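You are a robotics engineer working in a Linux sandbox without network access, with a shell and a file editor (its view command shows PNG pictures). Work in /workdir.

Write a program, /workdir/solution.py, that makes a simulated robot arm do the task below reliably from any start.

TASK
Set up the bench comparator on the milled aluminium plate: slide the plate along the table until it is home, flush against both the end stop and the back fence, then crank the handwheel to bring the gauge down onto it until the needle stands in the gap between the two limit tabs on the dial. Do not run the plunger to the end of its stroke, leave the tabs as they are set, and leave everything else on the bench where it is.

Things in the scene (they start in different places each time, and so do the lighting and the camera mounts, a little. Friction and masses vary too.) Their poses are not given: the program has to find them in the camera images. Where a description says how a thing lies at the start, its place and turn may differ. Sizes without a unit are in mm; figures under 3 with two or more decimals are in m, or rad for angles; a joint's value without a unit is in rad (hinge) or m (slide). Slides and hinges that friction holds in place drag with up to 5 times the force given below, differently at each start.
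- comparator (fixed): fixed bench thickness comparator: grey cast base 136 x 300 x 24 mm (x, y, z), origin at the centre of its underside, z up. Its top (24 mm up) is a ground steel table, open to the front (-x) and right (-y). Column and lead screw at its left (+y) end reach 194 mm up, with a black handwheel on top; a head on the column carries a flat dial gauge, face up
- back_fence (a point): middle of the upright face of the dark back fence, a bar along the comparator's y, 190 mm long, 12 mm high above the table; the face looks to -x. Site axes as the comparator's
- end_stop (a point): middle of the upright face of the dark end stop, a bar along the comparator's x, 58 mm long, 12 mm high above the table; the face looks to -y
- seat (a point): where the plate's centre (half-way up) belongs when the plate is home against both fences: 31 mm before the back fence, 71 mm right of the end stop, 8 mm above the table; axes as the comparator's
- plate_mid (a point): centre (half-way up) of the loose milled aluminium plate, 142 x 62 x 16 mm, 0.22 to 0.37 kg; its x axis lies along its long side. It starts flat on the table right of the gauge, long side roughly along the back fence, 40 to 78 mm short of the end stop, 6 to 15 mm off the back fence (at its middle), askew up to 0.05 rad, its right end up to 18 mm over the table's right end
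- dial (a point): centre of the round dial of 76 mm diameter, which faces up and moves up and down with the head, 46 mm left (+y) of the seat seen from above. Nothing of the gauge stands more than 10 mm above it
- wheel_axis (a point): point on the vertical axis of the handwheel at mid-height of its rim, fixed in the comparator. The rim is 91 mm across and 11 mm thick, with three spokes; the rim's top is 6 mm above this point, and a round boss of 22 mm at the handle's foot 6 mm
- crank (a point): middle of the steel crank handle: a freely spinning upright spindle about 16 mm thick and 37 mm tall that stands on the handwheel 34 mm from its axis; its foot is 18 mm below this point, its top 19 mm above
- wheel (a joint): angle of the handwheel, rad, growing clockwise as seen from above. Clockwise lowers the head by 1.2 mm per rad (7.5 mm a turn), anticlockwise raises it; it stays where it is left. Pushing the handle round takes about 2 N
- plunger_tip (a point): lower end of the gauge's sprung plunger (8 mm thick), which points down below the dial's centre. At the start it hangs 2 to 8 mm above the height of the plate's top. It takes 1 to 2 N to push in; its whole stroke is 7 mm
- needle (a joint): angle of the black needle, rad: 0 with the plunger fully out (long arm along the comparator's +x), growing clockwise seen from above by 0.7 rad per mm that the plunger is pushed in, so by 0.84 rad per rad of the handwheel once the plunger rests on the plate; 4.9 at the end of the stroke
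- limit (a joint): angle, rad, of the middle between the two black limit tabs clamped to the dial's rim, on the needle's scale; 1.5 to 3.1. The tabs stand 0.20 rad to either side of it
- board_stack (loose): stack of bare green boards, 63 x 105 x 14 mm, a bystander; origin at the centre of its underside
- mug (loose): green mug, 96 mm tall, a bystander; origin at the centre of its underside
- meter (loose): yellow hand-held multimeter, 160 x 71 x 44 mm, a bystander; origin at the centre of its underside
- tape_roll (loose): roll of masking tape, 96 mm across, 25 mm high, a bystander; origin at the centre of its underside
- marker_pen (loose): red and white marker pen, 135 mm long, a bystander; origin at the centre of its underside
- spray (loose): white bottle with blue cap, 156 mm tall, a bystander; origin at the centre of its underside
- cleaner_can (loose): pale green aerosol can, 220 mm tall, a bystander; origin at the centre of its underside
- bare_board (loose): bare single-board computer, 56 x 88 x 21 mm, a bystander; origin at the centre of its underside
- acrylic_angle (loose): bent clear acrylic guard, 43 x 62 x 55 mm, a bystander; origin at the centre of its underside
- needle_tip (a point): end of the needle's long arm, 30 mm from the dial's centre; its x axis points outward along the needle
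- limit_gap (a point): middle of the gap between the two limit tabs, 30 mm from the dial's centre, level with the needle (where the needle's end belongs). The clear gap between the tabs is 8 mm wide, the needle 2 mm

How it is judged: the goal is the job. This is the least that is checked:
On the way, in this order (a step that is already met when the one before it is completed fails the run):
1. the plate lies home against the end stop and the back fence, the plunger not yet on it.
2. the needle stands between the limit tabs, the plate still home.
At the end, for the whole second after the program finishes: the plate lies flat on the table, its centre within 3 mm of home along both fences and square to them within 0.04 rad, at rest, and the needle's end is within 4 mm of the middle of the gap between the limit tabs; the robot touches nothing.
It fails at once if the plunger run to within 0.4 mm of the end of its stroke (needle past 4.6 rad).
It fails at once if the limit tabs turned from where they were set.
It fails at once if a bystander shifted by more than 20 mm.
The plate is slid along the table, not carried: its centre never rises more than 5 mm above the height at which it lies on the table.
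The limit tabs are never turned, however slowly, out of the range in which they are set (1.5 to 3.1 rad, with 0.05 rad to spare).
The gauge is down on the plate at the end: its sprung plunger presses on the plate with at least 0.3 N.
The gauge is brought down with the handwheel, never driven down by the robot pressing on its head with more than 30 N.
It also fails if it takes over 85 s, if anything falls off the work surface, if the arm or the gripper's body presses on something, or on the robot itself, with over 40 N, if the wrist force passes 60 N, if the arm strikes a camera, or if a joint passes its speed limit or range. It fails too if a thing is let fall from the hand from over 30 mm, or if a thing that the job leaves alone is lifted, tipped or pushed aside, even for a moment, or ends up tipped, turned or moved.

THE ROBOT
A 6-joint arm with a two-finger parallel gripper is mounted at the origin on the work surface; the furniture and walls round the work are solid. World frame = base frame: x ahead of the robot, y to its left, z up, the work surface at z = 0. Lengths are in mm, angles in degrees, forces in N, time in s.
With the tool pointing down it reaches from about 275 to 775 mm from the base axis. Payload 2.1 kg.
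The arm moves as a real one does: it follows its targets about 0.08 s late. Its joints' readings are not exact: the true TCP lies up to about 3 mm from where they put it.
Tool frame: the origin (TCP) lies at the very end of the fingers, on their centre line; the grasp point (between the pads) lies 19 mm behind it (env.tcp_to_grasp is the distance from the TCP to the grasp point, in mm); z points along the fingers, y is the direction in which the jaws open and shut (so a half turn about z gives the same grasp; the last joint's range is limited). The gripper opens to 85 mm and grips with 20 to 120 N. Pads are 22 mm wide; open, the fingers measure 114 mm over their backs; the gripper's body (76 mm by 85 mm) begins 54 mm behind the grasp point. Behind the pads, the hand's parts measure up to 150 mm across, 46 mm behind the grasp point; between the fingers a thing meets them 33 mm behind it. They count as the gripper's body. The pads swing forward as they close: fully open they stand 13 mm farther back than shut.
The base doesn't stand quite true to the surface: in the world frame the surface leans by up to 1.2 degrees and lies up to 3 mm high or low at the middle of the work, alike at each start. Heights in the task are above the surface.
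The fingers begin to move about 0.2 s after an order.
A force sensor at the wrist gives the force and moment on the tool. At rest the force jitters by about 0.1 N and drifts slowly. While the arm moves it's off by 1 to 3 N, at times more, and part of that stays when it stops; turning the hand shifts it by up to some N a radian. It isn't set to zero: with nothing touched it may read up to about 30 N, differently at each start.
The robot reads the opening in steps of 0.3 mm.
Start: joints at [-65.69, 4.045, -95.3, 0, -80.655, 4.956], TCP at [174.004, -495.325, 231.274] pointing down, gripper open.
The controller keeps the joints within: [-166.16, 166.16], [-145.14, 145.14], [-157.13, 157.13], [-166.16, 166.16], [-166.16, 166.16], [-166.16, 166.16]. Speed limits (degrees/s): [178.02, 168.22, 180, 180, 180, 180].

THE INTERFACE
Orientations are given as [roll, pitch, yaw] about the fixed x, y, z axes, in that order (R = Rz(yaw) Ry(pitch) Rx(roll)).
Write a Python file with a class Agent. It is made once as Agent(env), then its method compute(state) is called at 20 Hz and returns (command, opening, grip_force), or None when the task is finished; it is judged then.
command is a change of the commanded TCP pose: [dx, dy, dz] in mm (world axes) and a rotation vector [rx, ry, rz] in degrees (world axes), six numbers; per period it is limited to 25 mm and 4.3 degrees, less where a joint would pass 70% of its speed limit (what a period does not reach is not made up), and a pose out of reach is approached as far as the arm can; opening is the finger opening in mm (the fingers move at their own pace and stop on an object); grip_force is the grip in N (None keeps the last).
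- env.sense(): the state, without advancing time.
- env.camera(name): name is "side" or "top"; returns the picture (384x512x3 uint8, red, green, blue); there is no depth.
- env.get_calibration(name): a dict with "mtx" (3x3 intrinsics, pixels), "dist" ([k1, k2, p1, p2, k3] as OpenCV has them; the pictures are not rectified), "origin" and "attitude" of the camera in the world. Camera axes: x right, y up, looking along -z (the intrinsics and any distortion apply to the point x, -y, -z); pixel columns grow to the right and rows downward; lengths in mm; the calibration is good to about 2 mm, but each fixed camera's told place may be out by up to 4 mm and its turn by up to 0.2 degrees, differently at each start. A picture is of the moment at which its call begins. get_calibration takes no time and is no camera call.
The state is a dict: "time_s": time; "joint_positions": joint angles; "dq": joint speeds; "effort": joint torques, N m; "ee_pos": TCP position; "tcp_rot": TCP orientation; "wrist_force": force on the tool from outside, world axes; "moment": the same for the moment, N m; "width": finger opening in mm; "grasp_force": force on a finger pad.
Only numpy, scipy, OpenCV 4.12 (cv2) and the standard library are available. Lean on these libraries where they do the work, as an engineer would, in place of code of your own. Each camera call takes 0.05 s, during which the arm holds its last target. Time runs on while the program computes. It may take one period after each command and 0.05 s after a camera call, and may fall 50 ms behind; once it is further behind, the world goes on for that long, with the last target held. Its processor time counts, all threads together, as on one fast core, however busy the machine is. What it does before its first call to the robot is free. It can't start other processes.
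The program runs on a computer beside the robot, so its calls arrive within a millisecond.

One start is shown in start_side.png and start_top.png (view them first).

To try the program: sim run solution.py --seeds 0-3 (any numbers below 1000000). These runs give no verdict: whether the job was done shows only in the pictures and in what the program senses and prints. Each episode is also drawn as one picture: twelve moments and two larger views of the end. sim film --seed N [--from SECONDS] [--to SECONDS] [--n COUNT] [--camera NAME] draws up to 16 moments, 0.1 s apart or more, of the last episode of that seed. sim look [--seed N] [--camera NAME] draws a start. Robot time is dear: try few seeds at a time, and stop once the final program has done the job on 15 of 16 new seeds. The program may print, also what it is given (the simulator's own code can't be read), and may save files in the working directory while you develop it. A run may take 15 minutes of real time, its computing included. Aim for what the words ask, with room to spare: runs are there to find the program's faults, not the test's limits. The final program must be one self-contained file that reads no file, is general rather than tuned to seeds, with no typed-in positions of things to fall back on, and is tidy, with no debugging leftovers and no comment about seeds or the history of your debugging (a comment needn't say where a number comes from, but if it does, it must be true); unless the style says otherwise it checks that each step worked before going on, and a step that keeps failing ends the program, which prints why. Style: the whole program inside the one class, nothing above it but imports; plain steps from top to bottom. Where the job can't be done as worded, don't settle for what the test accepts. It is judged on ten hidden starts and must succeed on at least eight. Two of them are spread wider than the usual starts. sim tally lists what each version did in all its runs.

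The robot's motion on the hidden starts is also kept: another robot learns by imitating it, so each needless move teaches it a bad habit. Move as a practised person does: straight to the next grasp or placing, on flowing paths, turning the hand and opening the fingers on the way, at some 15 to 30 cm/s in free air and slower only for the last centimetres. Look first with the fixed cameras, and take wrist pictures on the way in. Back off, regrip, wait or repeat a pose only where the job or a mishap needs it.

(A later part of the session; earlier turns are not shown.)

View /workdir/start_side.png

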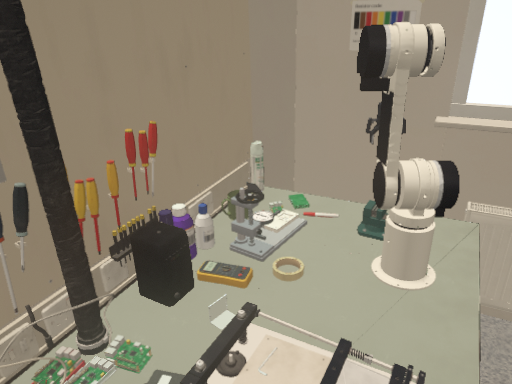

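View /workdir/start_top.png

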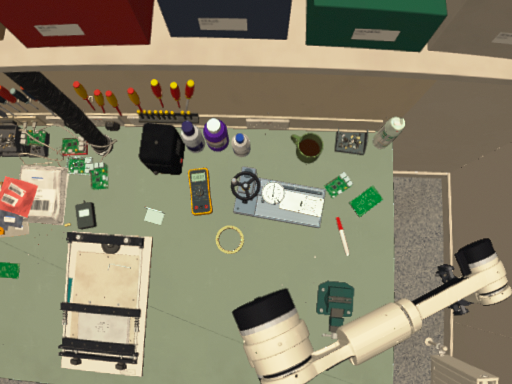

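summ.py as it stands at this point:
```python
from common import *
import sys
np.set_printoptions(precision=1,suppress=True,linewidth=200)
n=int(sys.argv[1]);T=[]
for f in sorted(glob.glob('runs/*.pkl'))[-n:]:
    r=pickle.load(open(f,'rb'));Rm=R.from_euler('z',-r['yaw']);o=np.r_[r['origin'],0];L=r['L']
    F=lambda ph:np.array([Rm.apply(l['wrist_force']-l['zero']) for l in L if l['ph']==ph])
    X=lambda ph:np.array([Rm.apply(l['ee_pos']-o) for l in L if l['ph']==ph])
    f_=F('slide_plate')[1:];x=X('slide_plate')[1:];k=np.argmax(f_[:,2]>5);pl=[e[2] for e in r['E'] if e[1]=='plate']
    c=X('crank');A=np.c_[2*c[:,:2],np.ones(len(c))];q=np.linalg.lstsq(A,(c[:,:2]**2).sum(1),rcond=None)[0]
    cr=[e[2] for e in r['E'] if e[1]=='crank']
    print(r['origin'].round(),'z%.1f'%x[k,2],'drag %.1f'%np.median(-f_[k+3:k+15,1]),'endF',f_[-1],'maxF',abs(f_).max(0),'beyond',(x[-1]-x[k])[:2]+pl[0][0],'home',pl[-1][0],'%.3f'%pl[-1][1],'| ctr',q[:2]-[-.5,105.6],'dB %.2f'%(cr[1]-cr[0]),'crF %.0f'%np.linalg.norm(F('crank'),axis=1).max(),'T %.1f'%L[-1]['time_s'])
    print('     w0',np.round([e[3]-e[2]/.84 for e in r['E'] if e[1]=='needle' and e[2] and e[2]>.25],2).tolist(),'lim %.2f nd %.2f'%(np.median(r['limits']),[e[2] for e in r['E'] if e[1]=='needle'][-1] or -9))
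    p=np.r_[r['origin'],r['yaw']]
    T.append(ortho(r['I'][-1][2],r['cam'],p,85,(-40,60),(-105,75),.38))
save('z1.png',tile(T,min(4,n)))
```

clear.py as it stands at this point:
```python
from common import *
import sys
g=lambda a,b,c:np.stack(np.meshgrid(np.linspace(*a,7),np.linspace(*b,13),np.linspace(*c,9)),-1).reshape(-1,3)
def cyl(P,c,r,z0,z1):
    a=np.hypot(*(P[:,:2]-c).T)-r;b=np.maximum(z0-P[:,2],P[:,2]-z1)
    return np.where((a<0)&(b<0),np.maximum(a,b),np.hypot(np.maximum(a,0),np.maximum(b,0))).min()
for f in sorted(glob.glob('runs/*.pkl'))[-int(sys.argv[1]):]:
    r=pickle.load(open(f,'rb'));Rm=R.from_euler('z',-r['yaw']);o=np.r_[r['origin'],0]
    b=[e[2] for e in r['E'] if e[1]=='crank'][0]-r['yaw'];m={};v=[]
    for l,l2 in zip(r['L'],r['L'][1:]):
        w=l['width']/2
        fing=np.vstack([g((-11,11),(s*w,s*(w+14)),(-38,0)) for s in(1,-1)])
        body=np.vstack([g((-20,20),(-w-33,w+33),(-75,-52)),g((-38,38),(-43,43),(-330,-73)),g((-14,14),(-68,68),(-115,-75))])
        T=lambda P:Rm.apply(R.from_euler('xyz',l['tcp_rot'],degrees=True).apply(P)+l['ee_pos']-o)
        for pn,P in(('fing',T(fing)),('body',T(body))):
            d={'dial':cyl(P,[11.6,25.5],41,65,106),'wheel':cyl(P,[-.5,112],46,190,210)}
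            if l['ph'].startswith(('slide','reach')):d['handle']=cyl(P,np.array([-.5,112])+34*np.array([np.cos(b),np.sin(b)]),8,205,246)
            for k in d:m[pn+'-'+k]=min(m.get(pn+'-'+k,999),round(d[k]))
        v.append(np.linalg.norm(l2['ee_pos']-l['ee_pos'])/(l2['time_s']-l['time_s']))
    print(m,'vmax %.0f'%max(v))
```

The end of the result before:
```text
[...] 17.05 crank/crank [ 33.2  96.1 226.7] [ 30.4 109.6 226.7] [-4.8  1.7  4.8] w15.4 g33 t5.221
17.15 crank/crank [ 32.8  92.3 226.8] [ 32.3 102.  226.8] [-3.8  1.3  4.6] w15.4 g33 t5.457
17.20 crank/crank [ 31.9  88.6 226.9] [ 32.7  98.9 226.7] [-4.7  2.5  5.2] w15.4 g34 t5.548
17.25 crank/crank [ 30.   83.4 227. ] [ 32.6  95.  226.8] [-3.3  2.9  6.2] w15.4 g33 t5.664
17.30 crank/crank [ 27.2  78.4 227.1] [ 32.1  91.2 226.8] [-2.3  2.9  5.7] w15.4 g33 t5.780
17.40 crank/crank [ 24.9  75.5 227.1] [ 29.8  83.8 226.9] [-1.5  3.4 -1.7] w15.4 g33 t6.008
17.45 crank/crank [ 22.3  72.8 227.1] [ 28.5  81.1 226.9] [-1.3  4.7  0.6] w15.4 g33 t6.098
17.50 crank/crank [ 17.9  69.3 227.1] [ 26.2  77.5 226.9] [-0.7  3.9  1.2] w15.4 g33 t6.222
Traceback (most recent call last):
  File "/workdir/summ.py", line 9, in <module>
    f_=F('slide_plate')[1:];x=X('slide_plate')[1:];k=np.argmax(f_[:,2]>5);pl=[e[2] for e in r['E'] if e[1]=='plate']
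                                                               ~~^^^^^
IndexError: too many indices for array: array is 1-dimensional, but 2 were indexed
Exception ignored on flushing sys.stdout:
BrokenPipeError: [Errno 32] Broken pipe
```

```bash
cd /workdir; sim run dbg.py --seeds 100-107 | grep -v drawn; python3 summ.py 8; python3 clear.py 8
```

View /workdir/z1.png

```text
seed 100: ran (13.51 s, 0.11 s of it while the program computed)
  peaks (forces smoothed over 0.04 s; joint_speed as a share of its limit): {'wrist_N': 20.8, 'joint_speed': 0.35}
  printed:
    496_-44 yaw -0.25 [[-5.738, -55.485, 0.04], [0.658, -0.827, -0.011], [0.663, -0.8, -0.011]] limit 1.780 sd 0.006 needle [np.float64(1.7900000000000016)] turned 6.09
seed 101: ran (12.86 s, 0.11 s of it while the program computed)
  peaks (forces smoothed over 0.04 s; joint_speed as a share of its limit): {'wrist_N': 21.06, 'joint_speed': 0.3}
  printed:
    465_41 yaw 0.03 [[-10.574, -47.084, -0.035], [0.157, -1.61, -0.005], [0.143, -1.619, -0.005]] limit 1.820 sd 0.004 needle [np.float64(1.8000000000000018)] turned 4.67
seed 102: ran (15.47 s, 0.07 s of it while the program computed)
  peaks (forces smoothed over 0.04 s; joint_speed as a share of its limit): {'wrist_N': 24.0, 'joint_speed': 0.29}
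  printed:
    449_-27 yaw 0.03 [[-14.882, -50.058, -0.01], [1.102, -0.627, -0.033], [1.109, -0.634, -0.033]] limit 2.320 sd 0.005 needle [np.float64(2.3100000000000023)] turned 9.22
seed 103: ran (13.76 s, 0.11 s of it while the program computed)
  peaks (forces smoothed over 0.04 s; joint_speed as a share of its limit): {'wrist_N': 22.5, 'joint_speed': 0.3}
  printed:
    438_-86 yaw 0.15 [[-6.175, -70.38, 0.017], [0.392, -0.114, -0.001], [0.429, -0.102, -0.002]] limit 2.190 sd 0.008 needle [np.float64(2.2100000000000026)] turned 6.45
seed 104: ran (13.98 s, 0.08 s of it while the program computed)
  peaks (forces smoothed over 0.04 s; joint_speed as a share of its limit): {'wrist_N': 21.01, 'joint_speed': 0.37}
  printed:
    440_-8 yaw -0.22 [[-10.764, -50.619, -0.007], [-0.316, -0.203, 0.004], [-0.322, -0.187, 0.004]] limit 2.810 sd 0.006 needle [np.float64(2.810000000000003)] turned 7.26
seed 105: ran (14.39 s, 0.09 s of it while the program computed)
  peaks (forces smoothed over 0.04 s; joint_speed as a share of its limit): {'wrist_N': 22.88, 'joint_speed': 0.3}
  printed:
    481_11 yaw -0.04 [[-9.377, -68.341, 0.001], [-0.266, -0.696, 0.005], [-0.271, -0.711, 0.004]] limit 1.910 sd 0.006 needle [np.float64(1.900000000000002)] turned 6.70
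seed 106: ran (14.26 s, 0.11 s of it while the program computed)
  peaks (forces smoothed over 0.04 s; joint_speed as a share of its limit): {'wrist_N': 20.26, 'joint_speed': 0.28}
  printed:
    527_-135 yaw -0.05 [[-6.762, -69.162, -0.007], [-0.973, 0.155, 0.008], [-1.008, 0.157, 0.009]] limit 1.540 sd 0.000 needle [np.float64(1.5300000000000016)] turned 7.45
seed 107: ran (15.47 s, 0.12 s of it while the program computed)
  peaks (forces smoothed over 0.04 s; joint_speed as a share of its limit): {'wrist_N': 23.16, 'joint_speed': 0.27}
  printed:
    513_-69 yaw -0.02 [[-12.651, -50.102, 0.048], [-0.063, -0.434, -0.002], [-0.069, -0.51, -0.001]] limit 1.920 sd 0.005 needle [np.float64(1.920000000000002)] turned 9.01
8 run
[465.  41.] z42.1 drag 2.6 endF [ -3.2 -10.3  14.3] maxF [ 6.2 10.3 22.3] beyond [ 2.9 -0.8] home [ 0.1 -1.6] -0.005 | ctr [ 2.  -0.4] dB 0.00 crF 9 T 11.5
     w0 [2.45, 2.52, 2.5, 2.59, 2.54, 2.53, 2.52] lim 1.82 nd 1.80
[438. -86.] z43.0 drag 3.2 endF [ -5.7 -10.1  11.7] maxF [ 6.6 10.1 23.7] beyond [0.9 1.6] home [ 0.4 -0.1] -0.002 | ctr [-2.1 -1.7] dB 0.08 crF 10 T 12.4
     w0 [3.81, 3.85, 3.88, 3.87, 3.87, 3.87, 3.85, 3.82] lim 2.19 nd 2.21
[449. -27.] z42.3 drag 2.2 endF [ -3.8 -10.6  12. ] maxF [10.6 10.6 25. ] beyond [1.9 4.2] home [ 1.1 -0.6] -0.033 | ctr [-5.4 -0.2] dB -0.16 crF 13 T 14.1
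     w0 [6.44, 6.44, 6.49, 6.56, 6.46, 6.47, 6.48, 6.47] lim 2.32 nd 2.31
[496. -44.] z42.7 drag 2.3 endF [-5.8 -7.8 14.2] maxF [ 6.7  7.8 22.1] beyond [-1.   0.5] home [ 0.7 -0.8] -0.011 | ctr [-0.  -0.4] dB 0.08 crF 12 T 12.1
     w0 [3.97, 4.0, 3.99, 4.01, 3.97, 3.95, 3.96] lim 1.78 nd 1.79
[440.  -8.] z42.0 drag 2.5 endF [ -3.5 -10.1  11.8] maxF [ 7.9 10.1 25.2] beyond [1.2 0.8] home [-0.3 -0.2] 0.004 | ctr [4.3 3.6] dB -0.14 crF 13 T 12.6
     w0 [3.92, 3.97, 3.94, 3.95, 3.93, 3.92, 3.92, 3.92, 3.92] lim 2.81 nd 2.81
[ 527. -135.] z43.9 drag 3.1 endF [-6.6 -5.2 14.9] maxF [ 8.9  6.2 19.3] beyond [0.4 1.6] home [-1.   0.2] 0.009 | ctr [-0.9  1. ] dB -0.04 crF 13 T 12.9
     w0 [5.61, 5.63, 5.67, 5.66, 5.62, 5.63] lim 1.54 nd 1.53
[481.  11.] z42.5 drag 2.8 endF [ -3.6 -11.9  12.4] maxF [ 8.4 11.9 24.7] beyond [1.6 1.7] home [-0.3 -0.7] 0.004 | ctr [-4.7 -6.2] dB 0.16 crF 15 T 13.0
     w0 [4.34, 4.38, 4.43, 4.51, 4.45, 4.49, 4.46, 4.44] lim 1.91 nd 1.90
[513. -69.] z43.2 drag 2.2 endF [ -4.  -11.3  13.4] maxF [10.7 11.3 21.8] beyond [-0.2  4.8] home [-0.1 -0.5] -0.001 | ctr [1.6 1.8] dB 0.02 crF 13 T 14.1
     w0 [6.72, 6.75, 6.76, 6.76, 6.74, 6.74, 6.73] lim 1.92 nd 1.92
{'fing-dial': 30, 'fing-wheel': 11, 'fing-handle': 13, 'body-dial': 10, 'body-wheel': 50, 'body-handle': 34} vmax 288
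{'fing-dial': 26, 'fing-wheel': 10, 'fing-handle': 15, 'body-dial': 10, 'body-wheel': 50, 'body-handle': 32} vmax 293
{'fing-dial': 25, 'fing-wheel': 11, 'fing-handle': 15, 'body-dial': 9, 'body-wheel': 50, 'body-handle': 33} vmax 287
{'fing-dial': 28, 'fing-wheel': 10, 'fing-handle': 14, 'body-dial': 10, 'body-wheel': 50, 'body-handle': 33} vmax 293
{'fing-dial': 28, 'fing-wheel': 10, 'fing-handle': 15, 'body-dial': 9, 'body-wheel': 50, 'body-handle': 34} vmax 290
{'fing-dial': 26, 'fing-wheel': 10, 'fing-handle': 15, 'body-dial': 10, 'body-wheel': 50, 'body-handle': 35} vmax 287
{'fing-dial': 27, 'fing-wheel': 10, 'fing-handle': 13, 'body-dial': 9, 'body-wheel': 50, 'body-handle': 34} vmax 289
{'fing-dial': 23, 'fing-wheel': 11, 'fing-handle': 15, 'body-dial': 10, 'body-wheel': 50, 'body-handle': 33} vmax 287
```

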